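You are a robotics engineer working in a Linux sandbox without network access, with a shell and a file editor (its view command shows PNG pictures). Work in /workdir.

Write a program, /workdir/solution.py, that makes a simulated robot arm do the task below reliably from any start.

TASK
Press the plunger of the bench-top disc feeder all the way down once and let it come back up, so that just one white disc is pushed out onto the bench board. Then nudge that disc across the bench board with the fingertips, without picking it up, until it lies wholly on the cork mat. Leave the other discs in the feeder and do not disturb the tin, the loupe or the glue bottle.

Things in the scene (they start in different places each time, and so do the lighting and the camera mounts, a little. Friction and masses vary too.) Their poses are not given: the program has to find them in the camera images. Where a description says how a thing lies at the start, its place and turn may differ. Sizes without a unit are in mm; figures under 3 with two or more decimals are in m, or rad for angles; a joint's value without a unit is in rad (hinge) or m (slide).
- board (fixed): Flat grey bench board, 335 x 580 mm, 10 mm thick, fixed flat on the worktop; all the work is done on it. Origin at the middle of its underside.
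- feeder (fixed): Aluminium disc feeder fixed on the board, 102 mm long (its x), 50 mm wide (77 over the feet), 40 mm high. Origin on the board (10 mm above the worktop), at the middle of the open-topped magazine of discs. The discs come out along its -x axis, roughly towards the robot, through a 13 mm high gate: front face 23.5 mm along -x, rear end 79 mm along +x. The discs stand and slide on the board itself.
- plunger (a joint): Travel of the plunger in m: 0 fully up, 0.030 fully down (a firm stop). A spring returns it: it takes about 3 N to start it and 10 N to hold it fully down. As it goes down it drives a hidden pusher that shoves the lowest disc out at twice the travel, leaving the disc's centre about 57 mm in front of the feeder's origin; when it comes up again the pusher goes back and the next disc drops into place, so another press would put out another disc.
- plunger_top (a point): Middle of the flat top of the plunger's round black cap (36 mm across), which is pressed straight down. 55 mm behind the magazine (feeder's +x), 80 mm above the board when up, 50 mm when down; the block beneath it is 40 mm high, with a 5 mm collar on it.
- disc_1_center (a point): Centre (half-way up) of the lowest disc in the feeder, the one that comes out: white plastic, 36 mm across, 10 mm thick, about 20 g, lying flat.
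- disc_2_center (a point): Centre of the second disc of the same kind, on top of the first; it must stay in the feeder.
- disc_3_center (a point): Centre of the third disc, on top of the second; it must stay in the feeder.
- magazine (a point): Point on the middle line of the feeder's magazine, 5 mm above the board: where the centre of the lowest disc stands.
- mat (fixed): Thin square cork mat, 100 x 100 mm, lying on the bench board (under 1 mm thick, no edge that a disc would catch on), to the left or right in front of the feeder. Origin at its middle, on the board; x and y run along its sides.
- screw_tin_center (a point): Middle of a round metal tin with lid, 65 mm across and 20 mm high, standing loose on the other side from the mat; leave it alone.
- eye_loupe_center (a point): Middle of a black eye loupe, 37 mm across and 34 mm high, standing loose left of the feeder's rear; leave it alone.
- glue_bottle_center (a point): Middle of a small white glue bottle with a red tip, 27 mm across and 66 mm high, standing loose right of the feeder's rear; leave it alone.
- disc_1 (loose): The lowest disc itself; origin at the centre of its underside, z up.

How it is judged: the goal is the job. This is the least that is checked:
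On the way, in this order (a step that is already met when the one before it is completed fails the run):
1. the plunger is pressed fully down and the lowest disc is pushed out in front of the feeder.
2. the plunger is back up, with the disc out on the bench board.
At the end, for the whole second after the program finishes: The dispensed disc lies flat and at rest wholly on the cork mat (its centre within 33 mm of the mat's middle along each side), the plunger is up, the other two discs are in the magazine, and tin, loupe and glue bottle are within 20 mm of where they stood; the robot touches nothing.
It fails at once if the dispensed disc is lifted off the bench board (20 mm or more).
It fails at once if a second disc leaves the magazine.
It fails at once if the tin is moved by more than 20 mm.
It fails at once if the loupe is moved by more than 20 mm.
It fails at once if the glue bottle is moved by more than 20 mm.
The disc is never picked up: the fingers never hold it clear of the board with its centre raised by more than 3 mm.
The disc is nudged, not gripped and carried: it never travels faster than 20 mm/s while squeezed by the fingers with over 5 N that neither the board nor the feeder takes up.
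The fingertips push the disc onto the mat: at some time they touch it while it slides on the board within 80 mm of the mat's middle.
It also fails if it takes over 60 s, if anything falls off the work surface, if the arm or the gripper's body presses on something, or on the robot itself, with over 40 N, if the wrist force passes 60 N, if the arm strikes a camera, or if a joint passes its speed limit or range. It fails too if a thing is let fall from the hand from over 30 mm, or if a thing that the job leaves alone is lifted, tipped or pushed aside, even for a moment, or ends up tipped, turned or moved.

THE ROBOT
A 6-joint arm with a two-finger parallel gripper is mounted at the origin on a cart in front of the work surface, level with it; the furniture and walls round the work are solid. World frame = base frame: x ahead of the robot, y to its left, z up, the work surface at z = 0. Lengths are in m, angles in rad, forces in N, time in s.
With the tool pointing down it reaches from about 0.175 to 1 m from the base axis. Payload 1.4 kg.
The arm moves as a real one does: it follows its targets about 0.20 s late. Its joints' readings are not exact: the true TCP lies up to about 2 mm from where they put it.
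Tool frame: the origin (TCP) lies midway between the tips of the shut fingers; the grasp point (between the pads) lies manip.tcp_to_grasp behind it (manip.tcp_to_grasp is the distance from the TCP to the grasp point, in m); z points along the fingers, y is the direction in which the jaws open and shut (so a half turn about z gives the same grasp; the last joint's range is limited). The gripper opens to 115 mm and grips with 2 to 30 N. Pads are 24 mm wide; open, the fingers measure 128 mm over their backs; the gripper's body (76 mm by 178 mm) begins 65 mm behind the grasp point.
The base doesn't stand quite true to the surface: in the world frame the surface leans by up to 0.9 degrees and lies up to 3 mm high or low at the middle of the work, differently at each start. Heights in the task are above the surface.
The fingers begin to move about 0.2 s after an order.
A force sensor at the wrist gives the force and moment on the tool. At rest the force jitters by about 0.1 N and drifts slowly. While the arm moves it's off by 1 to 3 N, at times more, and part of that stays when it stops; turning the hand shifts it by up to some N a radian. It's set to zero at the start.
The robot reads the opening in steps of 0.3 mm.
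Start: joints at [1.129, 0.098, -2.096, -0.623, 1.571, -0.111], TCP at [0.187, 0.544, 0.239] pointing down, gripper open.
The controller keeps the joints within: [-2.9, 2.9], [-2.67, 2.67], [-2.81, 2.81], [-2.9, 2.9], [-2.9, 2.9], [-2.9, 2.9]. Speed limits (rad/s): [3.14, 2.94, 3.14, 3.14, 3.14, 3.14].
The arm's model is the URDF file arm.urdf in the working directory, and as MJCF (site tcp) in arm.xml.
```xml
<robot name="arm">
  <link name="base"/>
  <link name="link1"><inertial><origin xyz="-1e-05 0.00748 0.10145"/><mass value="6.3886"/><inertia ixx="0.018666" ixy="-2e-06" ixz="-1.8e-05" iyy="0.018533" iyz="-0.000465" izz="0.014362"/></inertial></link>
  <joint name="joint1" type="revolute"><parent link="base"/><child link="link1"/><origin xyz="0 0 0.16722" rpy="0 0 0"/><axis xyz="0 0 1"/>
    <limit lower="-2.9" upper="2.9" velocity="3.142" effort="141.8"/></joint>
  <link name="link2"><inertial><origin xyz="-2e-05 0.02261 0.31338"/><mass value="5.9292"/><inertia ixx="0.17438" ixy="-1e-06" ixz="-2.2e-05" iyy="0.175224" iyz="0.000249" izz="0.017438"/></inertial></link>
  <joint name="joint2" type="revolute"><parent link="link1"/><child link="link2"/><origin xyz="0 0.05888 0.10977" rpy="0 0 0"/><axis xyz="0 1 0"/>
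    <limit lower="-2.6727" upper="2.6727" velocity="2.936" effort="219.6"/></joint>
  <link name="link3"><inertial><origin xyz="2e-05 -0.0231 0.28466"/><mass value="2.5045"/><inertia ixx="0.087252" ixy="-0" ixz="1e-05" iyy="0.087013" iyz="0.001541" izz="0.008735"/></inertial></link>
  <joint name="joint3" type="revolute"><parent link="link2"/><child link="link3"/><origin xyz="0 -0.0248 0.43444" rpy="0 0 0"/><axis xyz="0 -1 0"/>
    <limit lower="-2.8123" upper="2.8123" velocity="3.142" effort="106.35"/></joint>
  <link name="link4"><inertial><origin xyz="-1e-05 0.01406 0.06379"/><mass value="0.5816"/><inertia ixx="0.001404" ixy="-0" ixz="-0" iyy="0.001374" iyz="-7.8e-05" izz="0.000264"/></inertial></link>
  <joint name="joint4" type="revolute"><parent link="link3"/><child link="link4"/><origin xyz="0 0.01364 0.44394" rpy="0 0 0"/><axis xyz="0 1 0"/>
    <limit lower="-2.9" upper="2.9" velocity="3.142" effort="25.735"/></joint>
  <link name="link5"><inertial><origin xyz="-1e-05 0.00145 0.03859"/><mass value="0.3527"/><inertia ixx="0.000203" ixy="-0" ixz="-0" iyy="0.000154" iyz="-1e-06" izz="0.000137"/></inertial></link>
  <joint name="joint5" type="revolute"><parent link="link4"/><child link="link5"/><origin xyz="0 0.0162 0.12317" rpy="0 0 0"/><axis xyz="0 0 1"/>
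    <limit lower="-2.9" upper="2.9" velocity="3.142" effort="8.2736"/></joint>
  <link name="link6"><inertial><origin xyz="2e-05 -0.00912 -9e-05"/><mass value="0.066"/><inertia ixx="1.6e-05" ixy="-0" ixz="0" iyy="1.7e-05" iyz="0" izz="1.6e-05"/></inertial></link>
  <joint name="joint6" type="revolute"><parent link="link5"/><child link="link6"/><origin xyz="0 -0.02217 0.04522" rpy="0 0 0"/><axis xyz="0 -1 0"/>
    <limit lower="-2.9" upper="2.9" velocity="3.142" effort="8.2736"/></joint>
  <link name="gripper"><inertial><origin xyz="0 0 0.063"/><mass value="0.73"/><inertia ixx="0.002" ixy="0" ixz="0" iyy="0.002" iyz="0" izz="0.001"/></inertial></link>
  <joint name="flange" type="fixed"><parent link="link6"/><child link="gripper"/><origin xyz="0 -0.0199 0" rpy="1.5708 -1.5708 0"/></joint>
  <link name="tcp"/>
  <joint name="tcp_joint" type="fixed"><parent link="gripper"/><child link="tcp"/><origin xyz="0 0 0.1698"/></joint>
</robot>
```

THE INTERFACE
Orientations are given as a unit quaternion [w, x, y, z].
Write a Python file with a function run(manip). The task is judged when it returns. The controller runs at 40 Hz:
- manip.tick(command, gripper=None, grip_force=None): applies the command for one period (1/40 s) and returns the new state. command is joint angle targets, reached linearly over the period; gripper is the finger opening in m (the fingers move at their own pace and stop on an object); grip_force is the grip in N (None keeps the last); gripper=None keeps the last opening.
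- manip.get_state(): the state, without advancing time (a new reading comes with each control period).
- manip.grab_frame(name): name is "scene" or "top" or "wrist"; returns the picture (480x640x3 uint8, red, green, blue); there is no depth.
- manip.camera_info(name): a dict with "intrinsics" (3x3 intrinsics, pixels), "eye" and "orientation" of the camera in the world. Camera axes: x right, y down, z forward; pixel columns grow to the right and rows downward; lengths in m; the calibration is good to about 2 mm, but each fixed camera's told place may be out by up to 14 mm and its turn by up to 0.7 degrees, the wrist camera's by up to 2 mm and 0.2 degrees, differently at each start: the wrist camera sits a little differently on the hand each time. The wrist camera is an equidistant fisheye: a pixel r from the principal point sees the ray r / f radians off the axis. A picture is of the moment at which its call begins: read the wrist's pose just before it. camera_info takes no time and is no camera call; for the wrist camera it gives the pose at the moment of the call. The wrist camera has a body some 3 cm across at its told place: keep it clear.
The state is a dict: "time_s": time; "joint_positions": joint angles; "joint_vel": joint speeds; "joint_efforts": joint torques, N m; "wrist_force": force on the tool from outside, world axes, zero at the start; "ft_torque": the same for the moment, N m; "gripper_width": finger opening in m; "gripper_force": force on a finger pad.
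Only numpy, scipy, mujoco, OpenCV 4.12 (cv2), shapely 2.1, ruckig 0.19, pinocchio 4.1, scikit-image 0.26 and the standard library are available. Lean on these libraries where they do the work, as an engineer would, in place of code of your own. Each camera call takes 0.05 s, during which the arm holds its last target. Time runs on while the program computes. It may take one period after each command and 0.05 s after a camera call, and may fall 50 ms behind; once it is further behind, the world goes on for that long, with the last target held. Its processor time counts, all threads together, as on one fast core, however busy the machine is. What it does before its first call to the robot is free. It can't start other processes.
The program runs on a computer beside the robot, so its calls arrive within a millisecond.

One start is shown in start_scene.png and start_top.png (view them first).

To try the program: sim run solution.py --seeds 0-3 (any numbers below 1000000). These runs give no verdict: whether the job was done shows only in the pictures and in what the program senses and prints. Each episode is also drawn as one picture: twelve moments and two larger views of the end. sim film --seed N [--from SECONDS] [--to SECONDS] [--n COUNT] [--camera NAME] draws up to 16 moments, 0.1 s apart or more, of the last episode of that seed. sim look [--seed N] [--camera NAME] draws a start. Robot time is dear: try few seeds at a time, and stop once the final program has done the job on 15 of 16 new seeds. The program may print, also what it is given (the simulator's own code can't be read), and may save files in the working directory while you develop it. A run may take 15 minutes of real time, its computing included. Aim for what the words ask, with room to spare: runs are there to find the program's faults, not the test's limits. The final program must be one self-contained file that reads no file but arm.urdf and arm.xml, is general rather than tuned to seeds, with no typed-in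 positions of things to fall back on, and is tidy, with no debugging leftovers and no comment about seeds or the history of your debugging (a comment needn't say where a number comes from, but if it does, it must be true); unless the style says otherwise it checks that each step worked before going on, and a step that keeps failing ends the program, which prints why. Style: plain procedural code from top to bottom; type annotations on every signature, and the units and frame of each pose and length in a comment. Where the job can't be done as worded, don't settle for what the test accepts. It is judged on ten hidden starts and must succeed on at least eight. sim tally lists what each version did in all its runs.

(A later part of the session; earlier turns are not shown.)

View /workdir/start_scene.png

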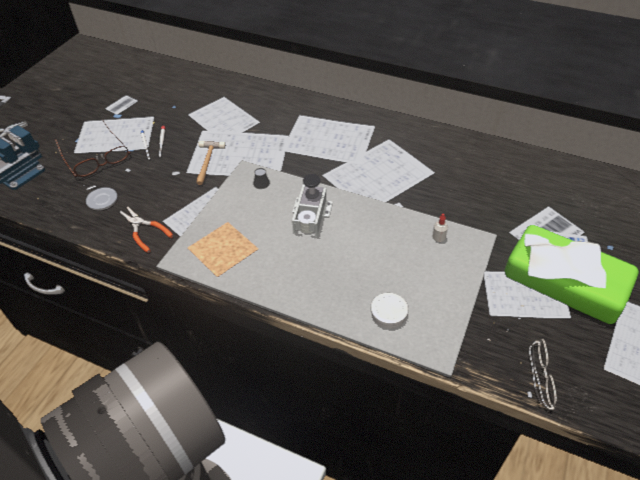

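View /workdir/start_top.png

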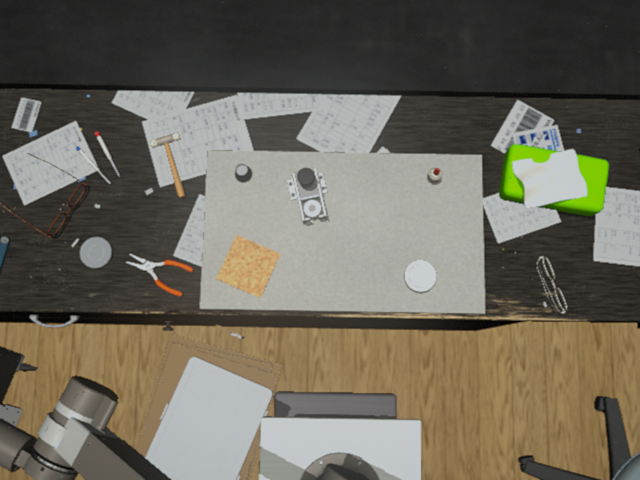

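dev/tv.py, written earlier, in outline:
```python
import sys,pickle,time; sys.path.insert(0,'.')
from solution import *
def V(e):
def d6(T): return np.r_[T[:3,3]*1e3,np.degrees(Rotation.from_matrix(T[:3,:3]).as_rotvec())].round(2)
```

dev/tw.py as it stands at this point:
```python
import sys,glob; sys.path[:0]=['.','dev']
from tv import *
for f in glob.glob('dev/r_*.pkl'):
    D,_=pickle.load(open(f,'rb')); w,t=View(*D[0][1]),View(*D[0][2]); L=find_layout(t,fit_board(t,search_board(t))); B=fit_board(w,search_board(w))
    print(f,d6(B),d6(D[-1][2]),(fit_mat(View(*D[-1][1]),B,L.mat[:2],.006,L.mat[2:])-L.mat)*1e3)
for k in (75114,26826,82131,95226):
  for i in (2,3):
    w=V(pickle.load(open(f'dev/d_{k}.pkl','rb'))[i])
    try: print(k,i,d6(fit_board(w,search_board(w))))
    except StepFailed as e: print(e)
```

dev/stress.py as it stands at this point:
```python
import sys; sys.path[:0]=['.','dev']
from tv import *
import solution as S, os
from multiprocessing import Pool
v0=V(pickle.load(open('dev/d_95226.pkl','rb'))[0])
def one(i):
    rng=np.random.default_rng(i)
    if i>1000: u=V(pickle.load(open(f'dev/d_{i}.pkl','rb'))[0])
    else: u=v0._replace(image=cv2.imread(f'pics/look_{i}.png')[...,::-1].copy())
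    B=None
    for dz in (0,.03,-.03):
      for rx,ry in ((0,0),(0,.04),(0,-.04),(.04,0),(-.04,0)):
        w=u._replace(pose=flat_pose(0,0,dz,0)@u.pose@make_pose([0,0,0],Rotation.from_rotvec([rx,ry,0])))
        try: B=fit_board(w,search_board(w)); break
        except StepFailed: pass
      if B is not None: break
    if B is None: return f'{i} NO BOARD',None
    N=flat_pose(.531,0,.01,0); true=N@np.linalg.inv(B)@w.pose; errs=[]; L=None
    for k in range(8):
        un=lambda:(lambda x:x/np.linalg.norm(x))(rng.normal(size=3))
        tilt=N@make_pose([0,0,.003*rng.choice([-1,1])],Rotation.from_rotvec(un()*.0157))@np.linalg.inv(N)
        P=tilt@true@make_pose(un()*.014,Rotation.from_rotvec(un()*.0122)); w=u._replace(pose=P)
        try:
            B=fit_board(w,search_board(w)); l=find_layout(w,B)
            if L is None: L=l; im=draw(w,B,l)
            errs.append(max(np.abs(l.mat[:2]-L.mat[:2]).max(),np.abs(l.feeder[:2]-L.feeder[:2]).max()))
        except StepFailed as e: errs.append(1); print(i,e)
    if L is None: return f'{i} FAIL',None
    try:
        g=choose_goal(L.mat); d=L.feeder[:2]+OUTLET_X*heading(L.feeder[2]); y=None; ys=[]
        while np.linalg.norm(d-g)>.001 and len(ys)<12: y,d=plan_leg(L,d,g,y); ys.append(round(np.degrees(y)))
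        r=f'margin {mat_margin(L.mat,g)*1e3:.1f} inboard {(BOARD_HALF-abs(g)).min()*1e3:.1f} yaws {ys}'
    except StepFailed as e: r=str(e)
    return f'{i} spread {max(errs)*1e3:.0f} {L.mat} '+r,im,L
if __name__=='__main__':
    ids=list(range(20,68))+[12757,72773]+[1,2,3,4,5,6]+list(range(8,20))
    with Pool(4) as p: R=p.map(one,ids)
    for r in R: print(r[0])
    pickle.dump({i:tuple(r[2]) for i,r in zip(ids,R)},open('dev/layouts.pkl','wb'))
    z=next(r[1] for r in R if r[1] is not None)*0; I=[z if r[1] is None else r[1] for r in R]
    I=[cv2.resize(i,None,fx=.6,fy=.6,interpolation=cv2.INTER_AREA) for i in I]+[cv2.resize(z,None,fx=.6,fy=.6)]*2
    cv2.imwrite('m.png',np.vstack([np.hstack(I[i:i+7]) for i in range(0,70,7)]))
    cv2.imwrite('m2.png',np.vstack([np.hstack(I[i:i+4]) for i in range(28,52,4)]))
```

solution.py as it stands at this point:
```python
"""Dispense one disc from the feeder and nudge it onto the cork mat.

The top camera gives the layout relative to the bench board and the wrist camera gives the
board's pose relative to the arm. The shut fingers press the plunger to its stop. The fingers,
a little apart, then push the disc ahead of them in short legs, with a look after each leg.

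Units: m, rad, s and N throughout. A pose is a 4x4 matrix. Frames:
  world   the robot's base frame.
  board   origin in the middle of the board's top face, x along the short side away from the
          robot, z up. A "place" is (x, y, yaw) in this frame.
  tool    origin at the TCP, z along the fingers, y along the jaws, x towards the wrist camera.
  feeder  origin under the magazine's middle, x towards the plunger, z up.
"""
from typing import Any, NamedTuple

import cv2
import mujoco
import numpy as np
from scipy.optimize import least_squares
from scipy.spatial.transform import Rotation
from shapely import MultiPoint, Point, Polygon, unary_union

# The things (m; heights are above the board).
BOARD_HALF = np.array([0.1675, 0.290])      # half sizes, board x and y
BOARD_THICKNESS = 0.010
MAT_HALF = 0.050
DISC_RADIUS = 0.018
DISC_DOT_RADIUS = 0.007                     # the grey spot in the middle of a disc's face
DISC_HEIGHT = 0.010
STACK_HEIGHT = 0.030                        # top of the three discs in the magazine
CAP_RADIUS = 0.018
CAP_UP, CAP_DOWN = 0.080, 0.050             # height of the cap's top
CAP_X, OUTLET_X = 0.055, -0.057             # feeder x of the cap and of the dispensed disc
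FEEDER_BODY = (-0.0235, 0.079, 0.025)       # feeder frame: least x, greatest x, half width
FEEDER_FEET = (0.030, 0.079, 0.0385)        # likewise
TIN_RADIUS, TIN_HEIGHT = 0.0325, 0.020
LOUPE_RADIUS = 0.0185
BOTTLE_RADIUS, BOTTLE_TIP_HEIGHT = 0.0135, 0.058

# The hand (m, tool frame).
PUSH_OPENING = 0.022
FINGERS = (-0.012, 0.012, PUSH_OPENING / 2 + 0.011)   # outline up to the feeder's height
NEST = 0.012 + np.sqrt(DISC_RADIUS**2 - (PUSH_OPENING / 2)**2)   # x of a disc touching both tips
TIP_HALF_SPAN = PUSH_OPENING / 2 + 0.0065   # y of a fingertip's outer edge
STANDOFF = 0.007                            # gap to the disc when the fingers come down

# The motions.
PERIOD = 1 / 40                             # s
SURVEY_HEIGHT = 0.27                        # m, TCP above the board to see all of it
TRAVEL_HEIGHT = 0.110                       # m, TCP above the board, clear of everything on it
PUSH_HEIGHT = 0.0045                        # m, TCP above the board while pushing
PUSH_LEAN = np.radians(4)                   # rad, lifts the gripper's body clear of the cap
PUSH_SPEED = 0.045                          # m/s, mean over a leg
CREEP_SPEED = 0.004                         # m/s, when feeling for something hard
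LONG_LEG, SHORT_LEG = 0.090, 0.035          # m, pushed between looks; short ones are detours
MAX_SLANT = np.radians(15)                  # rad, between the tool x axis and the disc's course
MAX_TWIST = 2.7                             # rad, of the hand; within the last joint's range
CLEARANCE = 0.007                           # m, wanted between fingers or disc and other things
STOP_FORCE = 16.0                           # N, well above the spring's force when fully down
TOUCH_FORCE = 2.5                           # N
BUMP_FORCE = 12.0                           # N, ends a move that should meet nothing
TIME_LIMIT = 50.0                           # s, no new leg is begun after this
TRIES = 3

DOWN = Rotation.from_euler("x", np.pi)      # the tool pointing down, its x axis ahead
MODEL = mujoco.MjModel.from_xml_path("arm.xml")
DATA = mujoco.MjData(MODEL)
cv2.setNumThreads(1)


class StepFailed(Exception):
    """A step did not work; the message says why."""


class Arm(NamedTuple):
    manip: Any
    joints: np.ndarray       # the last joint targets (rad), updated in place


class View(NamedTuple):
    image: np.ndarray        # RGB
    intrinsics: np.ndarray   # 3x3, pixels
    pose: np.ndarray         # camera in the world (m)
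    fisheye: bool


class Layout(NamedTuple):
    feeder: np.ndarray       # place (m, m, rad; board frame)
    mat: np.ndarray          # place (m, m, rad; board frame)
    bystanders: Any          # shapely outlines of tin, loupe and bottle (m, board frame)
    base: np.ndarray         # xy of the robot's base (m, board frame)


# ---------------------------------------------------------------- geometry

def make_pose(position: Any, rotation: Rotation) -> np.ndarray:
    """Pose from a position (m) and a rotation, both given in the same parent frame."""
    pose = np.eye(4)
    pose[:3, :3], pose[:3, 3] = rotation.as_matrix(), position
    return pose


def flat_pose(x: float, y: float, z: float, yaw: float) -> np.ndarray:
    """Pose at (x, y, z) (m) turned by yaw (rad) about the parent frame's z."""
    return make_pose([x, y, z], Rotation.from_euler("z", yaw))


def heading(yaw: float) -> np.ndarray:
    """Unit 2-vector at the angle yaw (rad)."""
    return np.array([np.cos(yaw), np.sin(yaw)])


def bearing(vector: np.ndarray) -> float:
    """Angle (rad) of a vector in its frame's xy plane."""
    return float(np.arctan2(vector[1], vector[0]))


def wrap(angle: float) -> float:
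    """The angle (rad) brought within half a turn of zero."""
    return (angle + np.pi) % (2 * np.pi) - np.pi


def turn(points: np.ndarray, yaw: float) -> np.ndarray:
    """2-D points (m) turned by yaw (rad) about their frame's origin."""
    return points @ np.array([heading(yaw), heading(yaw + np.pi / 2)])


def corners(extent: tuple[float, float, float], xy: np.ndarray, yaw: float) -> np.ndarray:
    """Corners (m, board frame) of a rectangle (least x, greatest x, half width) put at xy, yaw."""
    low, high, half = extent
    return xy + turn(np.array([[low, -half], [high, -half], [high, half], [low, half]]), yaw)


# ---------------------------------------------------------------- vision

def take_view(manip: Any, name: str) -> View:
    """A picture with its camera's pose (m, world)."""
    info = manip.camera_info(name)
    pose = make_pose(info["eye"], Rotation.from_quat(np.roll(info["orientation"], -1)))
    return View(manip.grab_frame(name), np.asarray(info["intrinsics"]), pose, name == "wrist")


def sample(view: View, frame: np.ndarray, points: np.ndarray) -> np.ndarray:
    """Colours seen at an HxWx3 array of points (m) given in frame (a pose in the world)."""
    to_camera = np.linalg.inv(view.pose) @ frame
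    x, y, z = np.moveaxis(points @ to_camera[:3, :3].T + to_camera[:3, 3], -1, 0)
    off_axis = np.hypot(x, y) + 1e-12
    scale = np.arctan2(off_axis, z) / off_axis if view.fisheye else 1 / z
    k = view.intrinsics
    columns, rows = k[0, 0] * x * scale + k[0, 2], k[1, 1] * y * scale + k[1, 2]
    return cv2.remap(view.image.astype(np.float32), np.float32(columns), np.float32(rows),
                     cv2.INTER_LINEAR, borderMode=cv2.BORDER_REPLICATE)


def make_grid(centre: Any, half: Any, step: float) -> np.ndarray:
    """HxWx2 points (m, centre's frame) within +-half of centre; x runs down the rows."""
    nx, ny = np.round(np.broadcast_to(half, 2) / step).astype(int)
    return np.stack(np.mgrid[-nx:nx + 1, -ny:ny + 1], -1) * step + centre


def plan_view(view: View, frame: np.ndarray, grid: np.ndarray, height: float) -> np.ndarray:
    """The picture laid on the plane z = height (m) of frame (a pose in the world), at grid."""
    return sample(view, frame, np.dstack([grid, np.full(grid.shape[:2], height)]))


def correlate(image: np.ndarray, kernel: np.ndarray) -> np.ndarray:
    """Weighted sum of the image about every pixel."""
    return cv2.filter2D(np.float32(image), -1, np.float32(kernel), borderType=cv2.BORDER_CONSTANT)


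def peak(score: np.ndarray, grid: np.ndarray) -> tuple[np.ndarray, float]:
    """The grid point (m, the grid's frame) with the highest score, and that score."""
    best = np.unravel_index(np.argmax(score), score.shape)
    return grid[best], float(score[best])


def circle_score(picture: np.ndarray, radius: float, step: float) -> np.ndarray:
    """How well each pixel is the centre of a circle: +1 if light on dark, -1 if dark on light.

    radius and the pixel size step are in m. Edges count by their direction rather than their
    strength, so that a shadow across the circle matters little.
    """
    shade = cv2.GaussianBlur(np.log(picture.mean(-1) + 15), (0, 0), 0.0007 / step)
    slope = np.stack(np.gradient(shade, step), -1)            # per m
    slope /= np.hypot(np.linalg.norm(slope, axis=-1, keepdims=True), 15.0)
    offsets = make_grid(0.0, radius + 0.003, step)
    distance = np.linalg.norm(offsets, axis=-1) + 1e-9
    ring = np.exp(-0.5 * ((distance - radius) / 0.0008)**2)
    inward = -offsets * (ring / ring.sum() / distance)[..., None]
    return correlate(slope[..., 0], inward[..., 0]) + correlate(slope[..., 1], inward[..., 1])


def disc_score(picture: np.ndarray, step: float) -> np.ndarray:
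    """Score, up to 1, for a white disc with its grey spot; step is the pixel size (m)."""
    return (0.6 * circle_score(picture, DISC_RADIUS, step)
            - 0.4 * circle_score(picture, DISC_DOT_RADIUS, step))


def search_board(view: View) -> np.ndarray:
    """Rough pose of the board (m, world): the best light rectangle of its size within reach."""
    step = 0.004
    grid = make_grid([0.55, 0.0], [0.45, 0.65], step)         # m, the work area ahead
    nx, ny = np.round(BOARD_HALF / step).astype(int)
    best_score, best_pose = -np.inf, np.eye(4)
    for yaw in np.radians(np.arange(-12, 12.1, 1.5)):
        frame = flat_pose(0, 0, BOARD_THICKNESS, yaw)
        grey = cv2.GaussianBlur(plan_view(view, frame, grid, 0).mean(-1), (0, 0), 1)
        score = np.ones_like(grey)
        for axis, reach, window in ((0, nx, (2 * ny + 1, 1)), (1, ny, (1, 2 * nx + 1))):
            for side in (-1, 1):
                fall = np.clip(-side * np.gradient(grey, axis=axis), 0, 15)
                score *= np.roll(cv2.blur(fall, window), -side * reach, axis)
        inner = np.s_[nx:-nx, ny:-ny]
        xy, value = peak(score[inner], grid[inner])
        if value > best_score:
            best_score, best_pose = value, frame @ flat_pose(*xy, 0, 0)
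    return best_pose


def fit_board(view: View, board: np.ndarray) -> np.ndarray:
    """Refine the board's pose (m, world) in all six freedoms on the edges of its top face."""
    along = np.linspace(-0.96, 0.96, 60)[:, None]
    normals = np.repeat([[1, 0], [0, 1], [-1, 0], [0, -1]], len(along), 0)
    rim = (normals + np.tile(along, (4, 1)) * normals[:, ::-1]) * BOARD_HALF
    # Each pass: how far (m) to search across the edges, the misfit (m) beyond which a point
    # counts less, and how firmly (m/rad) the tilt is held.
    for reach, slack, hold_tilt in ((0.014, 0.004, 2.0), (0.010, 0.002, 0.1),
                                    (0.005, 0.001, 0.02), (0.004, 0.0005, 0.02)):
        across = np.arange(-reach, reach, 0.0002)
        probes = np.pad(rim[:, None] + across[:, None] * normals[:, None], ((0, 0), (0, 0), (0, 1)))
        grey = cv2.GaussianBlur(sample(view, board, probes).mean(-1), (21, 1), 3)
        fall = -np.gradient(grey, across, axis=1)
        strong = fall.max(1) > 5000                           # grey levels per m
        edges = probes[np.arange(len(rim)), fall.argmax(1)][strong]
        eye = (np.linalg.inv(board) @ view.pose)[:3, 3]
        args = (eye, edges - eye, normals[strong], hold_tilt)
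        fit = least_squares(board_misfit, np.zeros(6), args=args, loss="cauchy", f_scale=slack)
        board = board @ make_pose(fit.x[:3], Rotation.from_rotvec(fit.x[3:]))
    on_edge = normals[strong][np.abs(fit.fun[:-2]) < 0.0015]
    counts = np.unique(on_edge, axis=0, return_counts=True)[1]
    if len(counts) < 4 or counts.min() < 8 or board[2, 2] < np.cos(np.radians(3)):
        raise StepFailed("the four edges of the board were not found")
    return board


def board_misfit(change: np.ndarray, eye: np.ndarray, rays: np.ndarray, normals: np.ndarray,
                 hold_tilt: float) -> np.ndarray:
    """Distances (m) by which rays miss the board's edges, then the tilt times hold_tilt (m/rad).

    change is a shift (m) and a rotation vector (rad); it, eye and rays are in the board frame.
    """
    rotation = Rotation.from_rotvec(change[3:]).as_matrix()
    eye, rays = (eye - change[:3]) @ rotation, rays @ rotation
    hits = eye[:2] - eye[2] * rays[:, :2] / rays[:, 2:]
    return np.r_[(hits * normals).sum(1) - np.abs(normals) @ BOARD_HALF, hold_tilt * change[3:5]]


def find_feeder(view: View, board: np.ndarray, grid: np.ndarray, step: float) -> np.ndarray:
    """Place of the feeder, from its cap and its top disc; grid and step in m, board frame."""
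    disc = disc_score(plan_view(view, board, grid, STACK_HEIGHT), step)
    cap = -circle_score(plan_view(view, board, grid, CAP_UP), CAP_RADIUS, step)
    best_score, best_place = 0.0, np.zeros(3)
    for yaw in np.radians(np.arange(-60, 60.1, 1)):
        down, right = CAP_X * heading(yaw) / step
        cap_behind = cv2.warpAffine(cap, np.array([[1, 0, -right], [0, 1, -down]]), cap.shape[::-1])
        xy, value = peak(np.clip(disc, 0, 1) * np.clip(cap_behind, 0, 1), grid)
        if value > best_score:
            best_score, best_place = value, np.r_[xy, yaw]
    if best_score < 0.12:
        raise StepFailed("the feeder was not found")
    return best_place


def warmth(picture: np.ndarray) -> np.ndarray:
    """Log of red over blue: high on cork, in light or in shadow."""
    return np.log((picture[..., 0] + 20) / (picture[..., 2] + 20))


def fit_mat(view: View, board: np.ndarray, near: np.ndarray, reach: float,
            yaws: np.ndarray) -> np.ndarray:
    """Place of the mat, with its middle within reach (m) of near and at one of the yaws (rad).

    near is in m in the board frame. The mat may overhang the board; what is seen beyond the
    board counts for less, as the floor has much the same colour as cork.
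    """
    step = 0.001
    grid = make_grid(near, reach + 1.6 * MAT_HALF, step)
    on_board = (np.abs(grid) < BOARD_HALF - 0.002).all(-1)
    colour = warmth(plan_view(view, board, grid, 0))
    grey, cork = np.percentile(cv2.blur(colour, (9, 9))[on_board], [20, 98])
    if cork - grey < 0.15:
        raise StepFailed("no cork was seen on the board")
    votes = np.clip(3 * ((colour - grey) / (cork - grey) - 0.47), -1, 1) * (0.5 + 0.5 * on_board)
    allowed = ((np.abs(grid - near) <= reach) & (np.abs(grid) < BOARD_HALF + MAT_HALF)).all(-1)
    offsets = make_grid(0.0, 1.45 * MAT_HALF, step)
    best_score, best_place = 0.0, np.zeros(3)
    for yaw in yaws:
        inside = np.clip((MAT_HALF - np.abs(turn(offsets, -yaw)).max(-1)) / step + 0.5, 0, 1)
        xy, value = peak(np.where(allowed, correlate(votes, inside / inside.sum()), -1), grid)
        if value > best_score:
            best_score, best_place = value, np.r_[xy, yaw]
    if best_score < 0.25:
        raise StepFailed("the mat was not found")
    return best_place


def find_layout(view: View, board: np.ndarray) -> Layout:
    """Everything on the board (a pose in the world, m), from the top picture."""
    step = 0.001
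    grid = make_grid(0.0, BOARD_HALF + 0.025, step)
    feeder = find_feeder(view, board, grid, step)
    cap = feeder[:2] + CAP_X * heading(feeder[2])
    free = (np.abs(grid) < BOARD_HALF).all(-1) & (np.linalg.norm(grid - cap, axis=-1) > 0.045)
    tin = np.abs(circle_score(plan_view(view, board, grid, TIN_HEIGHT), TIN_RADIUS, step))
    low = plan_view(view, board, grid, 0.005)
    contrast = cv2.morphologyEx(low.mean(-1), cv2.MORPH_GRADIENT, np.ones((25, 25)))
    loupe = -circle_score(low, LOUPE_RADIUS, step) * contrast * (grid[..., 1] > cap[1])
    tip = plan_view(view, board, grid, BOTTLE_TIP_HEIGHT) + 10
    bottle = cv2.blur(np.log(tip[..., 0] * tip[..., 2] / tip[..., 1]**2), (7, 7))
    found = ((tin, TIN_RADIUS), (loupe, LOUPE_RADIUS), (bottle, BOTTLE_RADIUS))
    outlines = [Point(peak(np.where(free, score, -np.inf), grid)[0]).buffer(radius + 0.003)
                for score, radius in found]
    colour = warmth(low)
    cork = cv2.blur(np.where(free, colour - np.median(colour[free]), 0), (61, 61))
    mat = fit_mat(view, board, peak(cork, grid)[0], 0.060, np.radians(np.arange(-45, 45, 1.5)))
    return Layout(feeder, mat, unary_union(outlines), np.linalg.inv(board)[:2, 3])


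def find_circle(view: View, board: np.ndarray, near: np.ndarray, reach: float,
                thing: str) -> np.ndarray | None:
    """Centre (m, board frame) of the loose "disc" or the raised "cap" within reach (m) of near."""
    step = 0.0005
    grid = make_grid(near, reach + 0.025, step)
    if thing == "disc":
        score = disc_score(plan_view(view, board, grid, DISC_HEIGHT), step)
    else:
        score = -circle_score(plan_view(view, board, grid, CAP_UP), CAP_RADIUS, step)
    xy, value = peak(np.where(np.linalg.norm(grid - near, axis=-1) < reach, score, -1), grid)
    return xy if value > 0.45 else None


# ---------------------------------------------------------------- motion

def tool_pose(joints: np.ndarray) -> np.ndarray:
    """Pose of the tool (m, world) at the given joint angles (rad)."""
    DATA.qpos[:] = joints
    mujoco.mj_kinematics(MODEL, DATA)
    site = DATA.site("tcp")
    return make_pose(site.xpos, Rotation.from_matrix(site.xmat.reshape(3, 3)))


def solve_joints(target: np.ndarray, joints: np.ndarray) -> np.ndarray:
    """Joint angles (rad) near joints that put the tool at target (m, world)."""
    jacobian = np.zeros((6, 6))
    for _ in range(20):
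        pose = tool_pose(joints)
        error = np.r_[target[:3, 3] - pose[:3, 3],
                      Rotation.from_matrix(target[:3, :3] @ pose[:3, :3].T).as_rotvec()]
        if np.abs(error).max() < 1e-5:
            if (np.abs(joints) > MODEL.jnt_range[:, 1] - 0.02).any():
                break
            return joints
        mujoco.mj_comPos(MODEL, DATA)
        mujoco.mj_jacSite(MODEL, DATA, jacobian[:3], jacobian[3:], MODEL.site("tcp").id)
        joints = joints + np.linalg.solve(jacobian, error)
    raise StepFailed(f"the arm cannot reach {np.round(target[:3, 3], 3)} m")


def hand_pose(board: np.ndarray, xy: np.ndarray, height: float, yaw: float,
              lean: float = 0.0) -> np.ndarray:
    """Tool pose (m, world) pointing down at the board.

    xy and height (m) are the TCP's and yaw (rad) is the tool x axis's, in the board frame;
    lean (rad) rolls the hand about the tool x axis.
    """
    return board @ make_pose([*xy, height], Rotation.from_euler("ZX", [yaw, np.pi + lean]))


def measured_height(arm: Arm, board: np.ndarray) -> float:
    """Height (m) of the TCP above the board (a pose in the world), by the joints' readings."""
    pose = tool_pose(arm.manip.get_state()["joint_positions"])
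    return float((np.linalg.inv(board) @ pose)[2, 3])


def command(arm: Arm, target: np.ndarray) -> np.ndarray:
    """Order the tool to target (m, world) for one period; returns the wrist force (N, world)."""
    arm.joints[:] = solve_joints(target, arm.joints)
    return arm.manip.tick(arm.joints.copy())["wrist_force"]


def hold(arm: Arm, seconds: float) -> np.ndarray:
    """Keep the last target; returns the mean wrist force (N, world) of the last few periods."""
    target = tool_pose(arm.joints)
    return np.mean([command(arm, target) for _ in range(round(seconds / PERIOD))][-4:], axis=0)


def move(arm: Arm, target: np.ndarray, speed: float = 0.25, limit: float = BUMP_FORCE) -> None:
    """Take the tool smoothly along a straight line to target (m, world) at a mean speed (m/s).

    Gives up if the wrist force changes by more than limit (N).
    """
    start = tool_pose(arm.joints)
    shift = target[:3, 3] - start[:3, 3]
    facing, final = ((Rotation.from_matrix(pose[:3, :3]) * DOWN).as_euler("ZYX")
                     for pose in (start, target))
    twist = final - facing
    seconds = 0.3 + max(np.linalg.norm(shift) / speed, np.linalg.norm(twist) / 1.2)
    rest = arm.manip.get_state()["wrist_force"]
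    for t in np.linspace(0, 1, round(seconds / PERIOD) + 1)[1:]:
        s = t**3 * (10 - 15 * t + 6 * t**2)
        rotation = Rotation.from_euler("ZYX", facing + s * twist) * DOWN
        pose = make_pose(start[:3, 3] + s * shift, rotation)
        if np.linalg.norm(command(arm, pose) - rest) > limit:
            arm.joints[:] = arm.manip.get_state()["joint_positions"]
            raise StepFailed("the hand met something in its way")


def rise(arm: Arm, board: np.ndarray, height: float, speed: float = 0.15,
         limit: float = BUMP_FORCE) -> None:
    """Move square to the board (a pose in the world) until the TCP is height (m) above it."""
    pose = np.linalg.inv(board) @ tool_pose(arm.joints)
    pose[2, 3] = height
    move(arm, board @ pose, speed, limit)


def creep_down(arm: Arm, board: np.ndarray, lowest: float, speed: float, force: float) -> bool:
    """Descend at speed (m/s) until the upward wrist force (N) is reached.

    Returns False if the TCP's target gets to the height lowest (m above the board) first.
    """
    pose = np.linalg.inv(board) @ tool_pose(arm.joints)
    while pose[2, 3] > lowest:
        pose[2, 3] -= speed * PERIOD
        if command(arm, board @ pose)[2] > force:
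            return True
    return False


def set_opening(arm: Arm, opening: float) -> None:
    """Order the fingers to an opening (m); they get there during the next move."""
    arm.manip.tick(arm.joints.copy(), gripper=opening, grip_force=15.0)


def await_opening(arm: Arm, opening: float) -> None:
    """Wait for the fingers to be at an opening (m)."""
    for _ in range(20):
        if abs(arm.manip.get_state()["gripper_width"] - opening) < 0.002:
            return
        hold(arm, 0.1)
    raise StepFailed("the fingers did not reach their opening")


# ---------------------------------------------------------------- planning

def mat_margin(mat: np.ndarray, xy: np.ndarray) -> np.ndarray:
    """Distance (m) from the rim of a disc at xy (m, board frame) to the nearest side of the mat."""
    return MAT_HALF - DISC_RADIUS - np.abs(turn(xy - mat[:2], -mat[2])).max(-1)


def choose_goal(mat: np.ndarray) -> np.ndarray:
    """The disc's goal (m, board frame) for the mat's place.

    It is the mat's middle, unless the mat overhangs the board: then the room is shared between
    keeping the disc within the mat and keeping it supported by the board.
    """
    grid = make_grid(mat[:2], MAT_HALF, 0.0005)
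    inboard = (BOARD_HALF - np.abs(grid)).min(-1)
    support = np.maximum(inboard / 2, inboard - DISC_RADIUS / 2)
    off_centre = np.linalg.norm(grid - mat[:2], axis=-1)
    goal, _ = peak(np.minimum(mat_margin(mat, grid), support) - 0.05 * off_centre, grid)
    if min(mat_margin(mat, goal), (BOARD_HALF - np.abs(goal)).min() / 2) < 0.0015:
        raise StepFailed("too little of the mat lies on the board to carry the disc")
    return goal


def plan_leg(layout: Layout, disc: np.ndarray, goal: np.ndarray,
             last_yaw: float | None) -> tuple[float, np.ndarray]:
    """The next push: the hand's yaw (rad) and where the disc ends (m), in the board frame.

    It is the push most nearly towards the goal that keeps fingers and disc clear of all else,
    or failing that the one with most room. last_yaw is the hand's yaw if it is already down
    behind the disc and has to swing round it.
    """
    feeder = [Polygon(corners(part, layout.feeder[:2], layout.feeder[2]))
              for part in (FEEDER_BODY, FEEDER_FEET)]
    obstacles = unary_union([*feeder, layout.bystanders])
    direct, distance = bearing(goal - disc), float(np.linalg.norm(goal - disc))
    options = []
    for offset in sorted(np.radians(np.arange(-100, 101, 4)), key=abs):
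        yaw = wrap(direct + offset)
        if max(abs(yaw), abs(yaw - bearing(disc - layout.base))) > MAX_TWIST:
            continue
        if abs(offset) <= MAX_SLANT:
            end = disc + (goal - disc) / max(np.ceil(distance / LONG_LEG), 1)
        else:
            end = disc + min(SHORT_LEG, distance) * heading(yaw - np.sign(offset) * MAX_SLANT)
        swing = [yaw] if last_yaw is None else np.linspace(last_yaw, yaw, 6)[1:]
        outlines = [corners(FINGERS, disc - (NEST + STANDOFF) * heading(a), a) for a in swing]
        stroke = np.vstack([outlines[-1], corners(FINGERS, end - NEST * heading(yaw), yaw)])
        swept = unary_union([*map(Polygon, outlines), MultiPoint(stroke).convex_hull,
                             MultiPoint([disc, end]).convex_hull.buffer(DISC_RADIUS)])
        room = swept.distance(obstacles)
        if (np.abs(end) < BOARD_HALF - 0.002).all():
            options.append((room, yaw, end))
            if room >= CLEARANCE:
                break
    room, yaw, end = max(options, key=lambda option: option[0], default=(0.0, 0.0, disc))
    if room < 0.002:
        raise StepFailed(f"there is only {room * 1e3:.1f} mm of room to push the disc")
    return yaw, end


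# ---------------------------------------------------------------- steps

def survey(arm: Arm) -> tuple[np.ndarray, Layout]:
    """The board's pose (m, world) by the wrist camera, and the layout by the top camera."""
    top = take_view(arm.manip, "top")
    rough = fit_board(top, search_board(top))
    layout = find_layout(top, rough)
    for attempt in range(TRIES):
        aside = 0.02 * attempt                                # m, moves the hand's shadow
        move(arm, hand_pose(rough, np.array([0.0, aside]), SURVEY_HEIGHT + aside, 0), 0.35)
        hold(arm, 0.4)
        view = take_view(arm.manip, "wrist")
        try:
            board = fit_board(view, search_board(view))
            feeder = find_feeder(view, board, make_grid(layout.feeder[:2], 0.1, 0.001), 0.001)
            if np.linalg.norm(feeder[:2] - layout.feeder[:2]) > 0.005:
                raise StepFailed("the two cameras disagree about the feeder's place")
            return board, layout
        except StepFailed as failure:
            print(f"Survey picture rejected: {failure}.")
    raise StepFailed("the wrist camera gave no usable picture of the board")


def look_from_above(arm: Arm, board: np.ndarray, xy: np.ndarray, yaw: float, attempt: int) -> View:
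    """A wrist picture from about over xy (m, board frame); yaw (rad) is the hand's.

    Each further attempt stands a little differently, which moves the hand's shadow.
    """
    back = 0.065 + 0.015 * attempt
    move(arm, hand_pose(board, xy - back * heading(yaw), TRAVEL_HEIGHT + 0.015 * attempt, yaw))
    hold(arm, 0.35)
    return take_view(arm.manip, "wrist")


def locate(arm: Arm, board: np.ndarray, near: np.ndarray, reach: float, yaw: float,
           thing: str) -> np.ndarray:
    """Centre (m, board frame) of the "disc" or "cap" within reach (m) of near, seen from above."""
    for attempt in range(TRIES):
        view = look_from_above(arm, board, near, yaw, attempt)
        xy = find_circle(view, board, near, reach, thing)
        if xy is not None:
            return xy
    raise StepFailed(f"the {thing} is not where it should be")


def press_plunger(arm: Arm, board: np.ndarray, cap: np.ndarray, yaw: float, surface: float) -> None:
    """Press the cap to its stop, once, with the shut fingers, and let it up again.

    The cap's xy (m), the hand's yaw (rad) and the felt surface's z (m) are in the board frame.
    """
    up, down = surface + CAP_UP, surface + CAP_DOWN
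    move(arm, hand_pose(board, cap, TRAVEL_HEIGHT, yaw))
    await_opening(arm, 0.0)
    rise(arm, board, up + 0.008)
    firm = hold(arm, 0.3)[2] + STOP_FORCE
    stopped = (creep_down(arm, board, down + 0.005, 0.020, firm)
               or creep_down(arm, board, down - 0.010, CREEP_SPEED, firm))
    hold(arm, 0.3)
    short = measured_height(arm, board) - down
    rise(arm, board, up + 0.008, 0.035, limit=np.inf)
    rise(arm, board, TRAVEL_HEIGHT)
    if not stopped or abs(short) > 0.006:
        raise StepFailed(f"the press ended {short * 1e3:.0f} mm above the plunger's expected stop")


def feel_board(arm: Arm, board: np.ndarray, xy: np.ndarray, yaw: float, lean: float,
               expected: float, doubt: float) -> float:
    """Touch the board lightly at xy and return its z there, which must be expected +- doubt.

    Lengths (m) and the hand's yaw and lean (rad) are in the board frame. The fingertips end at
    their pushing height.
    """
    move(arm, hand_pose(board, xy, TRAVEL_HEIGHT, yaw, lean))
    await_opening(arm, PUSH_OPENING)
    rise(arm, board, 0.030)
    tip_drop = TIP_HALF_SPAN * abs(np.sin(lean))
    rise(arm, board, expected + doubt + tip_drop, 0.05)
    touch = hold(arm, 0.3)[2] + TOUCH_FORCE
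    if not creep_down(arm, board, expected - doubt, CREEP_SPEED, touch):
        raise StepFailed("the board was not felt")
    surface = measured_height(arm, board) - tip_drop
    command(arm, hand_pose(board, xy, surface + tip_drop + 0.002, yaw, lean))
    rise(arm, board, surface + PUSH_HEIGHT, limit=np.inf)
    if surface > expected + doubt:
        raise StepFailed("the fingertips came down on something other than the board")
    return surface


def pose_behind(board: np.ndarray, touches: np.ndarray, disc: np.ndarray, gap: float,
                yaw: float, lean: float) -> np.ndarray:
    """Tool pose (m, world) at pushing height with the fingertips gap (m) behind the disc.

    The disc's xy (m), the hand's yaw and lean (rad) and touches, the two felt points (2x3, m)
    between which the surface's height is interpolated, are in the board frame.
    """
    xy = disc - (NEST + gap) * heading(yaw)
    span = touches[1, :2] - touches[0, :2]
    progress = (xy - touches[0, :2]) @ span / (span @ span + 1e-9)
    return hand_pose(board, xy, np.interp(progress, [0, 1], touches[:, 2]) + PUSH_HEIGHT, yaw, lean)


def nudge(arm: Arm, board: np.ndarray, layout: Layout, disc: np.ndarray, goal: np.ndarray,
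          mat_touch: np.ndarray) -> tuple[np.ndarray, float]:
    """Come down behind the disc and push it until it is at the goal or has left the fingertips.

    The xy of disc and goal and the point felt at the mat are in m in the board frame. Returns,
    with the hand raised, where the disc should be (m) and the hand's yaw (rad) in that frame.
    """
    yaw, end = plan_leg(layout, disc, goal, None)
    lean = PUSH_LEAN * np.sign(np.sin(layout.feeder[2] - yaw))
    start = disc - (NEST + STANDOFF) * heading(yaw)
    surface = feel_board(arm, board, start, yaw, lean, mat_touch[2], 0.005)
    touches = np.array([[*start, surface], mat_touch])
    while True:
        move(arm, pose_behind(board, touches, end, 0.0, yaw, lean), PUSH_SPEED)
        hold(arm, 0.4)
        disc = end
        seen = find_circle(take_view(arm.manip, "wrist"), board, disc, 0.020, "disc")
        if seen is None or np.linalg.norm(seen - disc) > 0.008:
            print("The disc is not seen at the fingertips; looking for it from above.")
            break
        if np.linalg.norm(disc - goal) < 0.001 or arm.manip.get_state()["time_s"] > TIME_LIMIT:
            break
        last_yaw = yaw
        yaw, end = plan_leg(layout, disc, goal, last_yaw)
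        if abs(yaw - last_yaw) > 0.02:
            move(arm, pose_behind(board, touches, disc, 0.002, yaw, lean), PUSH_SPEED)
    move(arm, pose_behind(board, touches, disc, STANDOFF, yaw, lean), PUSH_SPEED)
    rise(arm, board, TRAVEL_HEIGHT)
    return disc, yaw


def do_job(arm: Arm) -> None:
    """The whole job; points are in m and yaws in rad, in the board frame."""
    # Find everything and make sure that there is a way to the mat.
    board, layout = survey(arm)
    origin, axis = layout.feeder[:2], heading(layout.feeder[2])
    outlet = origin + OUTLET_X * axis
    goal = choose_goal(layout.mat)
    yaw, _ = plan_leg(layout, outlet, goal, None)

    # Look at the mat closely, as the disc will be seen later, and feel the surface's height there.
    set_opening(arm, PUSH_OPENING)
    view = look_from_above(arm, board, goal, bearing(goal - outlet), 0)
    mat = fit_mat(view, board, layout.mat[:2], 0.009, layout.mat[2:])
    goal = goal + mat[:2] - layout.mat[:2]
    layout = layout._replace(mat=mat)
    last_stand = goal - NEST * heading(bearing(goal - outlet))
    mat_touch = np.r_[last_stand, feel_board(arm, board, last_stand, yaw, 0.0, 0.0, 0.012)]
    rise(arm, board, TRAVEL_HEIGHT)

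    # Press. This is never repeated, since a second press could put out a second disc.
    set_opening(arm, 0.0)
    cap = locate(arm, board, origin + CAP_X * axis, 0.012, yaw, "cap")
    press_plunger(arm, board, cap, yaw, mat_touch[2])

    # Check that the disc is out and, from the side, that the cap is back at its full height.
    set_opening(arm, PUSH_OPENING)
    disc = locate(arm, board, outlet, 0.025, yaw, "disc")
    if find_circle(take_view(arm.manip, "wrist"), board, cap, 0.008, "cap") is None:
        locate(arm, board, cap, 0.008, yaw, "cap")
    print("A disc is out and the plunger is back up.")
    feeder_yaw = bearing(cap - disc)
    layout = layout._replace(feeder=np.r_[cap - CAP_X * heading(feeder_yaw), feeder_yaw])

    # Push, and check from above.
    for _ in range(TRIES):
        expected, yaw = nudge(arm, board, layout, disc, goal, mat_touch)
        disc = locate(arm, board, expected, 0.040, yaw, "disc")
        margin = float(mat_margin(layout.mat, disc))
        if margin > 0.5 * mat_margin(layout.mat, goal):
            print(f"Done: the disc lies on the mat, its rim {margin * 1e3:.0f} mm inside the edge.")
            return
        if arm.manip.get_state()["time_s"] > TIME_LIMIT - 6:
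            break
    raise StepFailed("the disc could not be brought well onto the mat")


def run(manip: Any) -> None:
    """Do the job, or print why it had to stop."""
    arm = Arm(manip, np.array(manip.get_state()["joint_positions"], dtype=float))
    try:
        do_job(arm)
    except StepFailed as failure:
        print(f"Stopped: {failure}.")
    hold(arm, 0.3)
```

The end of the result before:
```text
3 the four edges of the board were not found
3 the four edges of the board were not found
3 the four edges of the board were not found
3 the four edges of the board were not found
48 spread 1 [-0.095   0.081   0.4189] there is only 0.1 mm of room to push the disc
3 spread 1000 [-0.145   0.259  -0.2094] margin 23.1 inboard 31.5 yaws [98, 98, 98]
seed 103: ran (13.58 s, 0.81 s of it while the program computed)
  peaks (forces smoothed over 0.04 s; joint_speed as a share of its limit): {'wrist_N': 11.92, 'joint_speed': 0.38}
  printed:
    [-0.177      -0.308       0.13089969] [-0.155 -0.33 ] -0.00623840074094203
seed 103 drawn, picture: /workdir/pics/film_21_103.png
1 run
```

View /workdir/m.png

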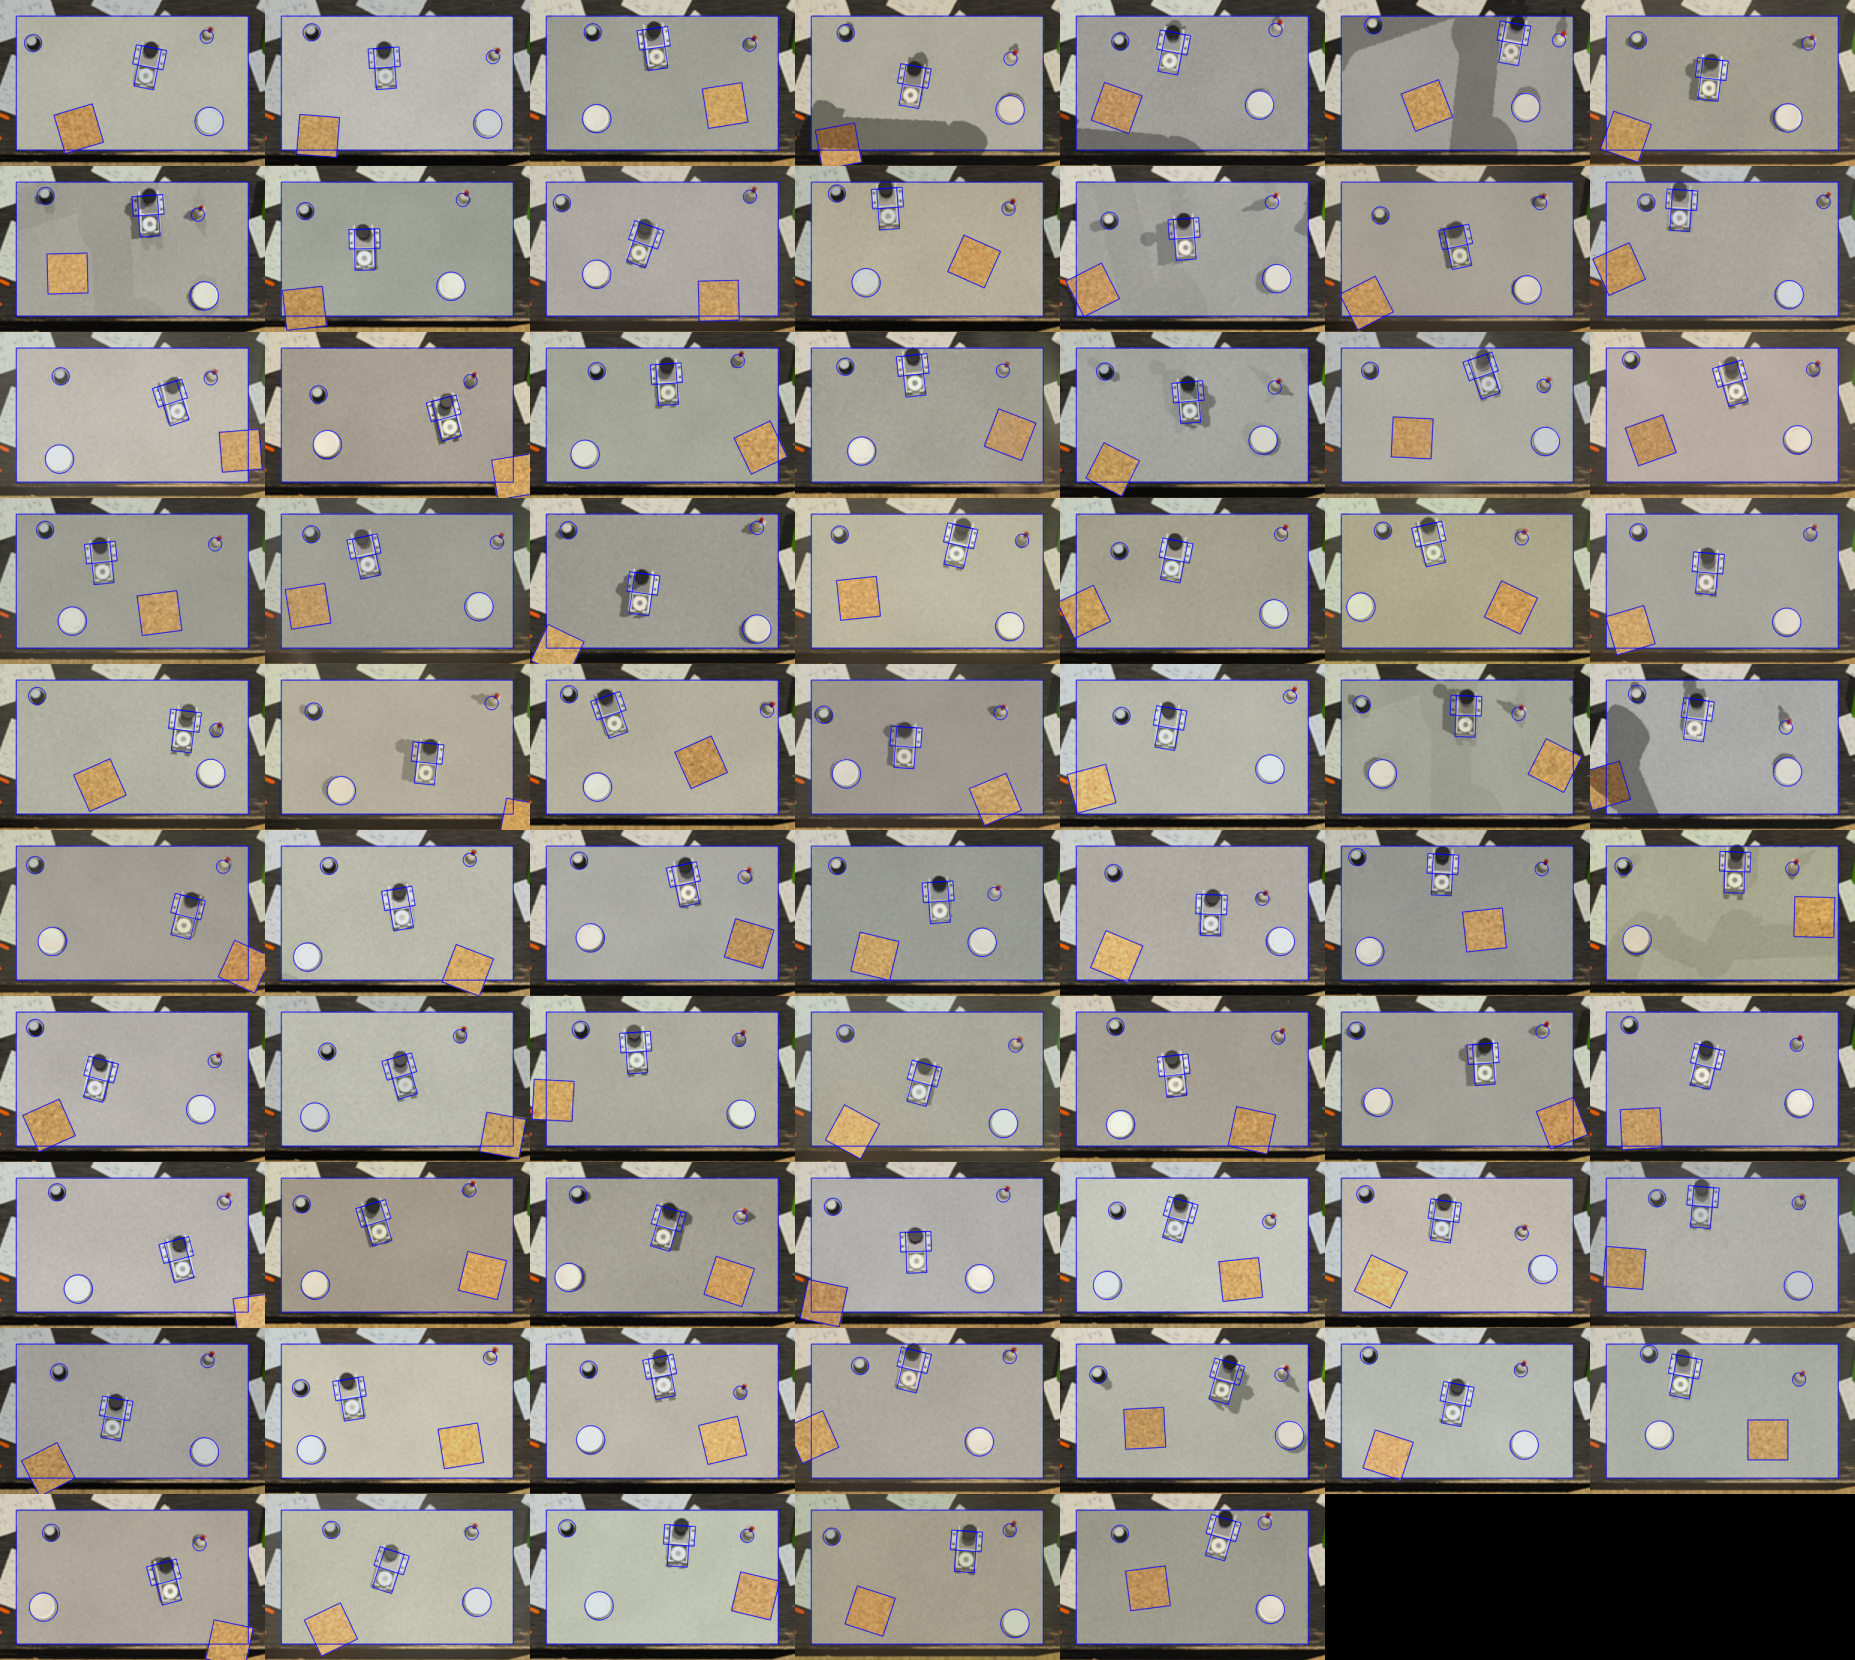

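```bash
cd /workdir; python - <<'E'
s=open('solution.py').read()
def R(a,b):
    global s
    assert s.count(a)==1,a
    s=s.replace(a,b)
R('''        fall = -np.gradient(grey, across, axis=1)
        strong = fall.max(1) > 5000                           # grey levels per m
        edges = probes[np.arange(len(rim)), fall.argmax(1)][strong]
''','''        # The worktop is darker than the board; where paper lies beside it, it gets lighter.
        fall = -np.gradient(grey, across, axis=1)             # grey levels per m
        contrast = np.where(fall.max(1, keepdims=True) > 5000, fall, -fall)
        strong = contrast.max(1) > 5000
        edges = probes[np.arange(len(rim)), contrast.argmax(1)][strong]
''')
R("STANDOFF = 0.007 ","STANDOFF = 0.005 ")
R("np.arange(-100, 101, 4)","np.arange(-100, 101, 2)")
R("if room < 0.002:","if room < 0.001:")
R('''    return hand_pose(board, xy, np.interp(progress, [0, 1], touches[:, 2]) + PUSH_HEIGHT, yaw, lean)''','''    surface = np.interp(progress, [0, 1], touches[:, 2])
    return hand_pose(board, xy, surface + PUSH_HEIGHT, yaw, lean)''')
open('solution.py','w').write(s)
E
cat > dev/tc.py <<'E'
import sys,glob; sys.path[:0]=['.','dev']
from tv import *
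import solution as S
ls=S.least_squares; last=[]
def spy(*a,**k):
    f=ls(*a,**k); n=k['args'][2]; r=f.fun[:-2]
    last[:]=[int(((n==d).all(1)&(abs(r)<.0015)).sum()) for d in ([1,0],[0,1],[-1,0],[0,-1])]; return f
S.least_squares=spy
Vs=[V(e) for f in sorted(glob.glob('dev/d_*.pkl')) for e in pickle.load(open(f,'rb'))[0:3:2]]+[View(*pickle.load(open(f,'rb'))[0][0][i]) for f in glob.glob('dev/r_*.pkl') for i in (1,2)]
for v in Vs: print(v.fisheye,d6(fit_board(v,search_board(v))),last)
L=Layout(*pickle.load(open('dev/layouts.pkl','rb'))[48]); g=choose_goal(L.mat); d=L.feeder[:2]+OUTLET_X*heading(L.feeder[2]); print(plan_leg(L,d,g,None))
E
python dev/tc.py; OMP_NUM_THREADS=1 OPENBLAS_NUM_THREADS=1 python dev/stress.py | grep -v "^[0-9]* spread [01] .*margin [23].\.. .*yaws"; awk 'length>100{print FILENAME": "FNR}' solution.py
```

```text
False [516.56   6.03  -2.02   0.22   1.16   0.35] [56, 53, 52, 59]
False [529.92 -11.5   11.53  -0.43  -0.62   0.11] [54, 42, 52, 59]
True [531.96   1.23   5.6    0.22  -1.07  -0.22] [56, 45, 28, 59]
False [532.35  24.8    1.49   0.42  -0.31   0.24] [55, 46, 57, 52]
False [540.77   2.96  17.32   0.98  -0.17  -0.04] [57, 57, 59, 60]
True [530.65   0.99   5.9    0.21  -0.37  -0.32] [54, 54, 30, 59]
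False [527.53  14.44  12.03  -0.33  -0.76   0.52] [58, 55, 50, 51]
True [531.11   2.02   7.36  -0.63  -0.71  -0.24] [59, 56, 29, 50]
False [516.33   9.02   4.63   0.43   0.41  -0.2 ] [53, 52, 60, 59]
True [533.49   0.76   9.11   0.49  -0.48  -0.35] [53, 55, 42, 59]
True [532.41   0.49   5.24   0.4   -1.06  -0.19] [53, 39, 41, 57]
False [529.92 -11.5   11.53  -0.43  -0.62   0.11] [54, 42, 52, 59]
True [530.98   0.66  10.43   0.03  -0.98  -0.31] [56, 53, 32, 59]
False [535.63  10.27  -2.75   0.5   -0.42  -0.04] [55, 58, 59, 59]
True [531.77   0.29   7.07  -0.19  -0.71  -0.25] [56, 58, 49, 52]
False [527.53  14.44  12.03  -0.33  -0.76   0.52] [58, 55, 50, 51]
True [533.09  -1.16   7.33   0.19   0.07  -0.23] [52, 56, 44, 57]
False [542.99   8.    15.61   0.36   0.15  -0.16] [55, 52, 60, 58]
True [531.26   0.91   9.78   0.55  -0.25  -0.17] [56, 43, 39, 59]
False [536.44  -0.51  15.7    0.3    0.47  -0.56] [47, 42, 60, 58]
(np.float64(1.2953015398166663), array([-0.0441, -0.0831]))
23 spread 0 [-0.158   0.222   0.1833] margin 17.4 inboard 26.5 yaws [87, 107, 109]
35 spread 0 [-0.154  -0.293   0.1571] margin 11.4 inboard 20.5 yaws [-84, -104, -114]
43 spread 1 [-0.175   0.263  -0.4451] margin 10.6 inboard 19.5 yaws [91, 99, 99]
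49 spread 0 [-0.186  -0.313  -0.1833] margin 1.9 inboard 3.5 yaws [-100, -100, -100]
54 spread 0 [-0.097  0.291  0.288] margin 13.1 inboard 22.0 yaws [90, 110, 118]
55 spread 0 [-0.134  -0.281  -0.4189] margin 18.0 inboard 27.0 yaws [-108, -108]
72773 spread 0 [-0.177  -0.308   0.1309] margin 5.7 inboard 11.5 yaws [-84, -103, -105]
11 spread 0 [-0.065   0.286   0.4189] margin 16.1 inboard 25.0 yaws [84, 105, 117, 117]
15 spread 0 [-0.166  -0.243  -0.2094] margin 13.8 inboard 23.0 yaws [-84, -104, -116]
```

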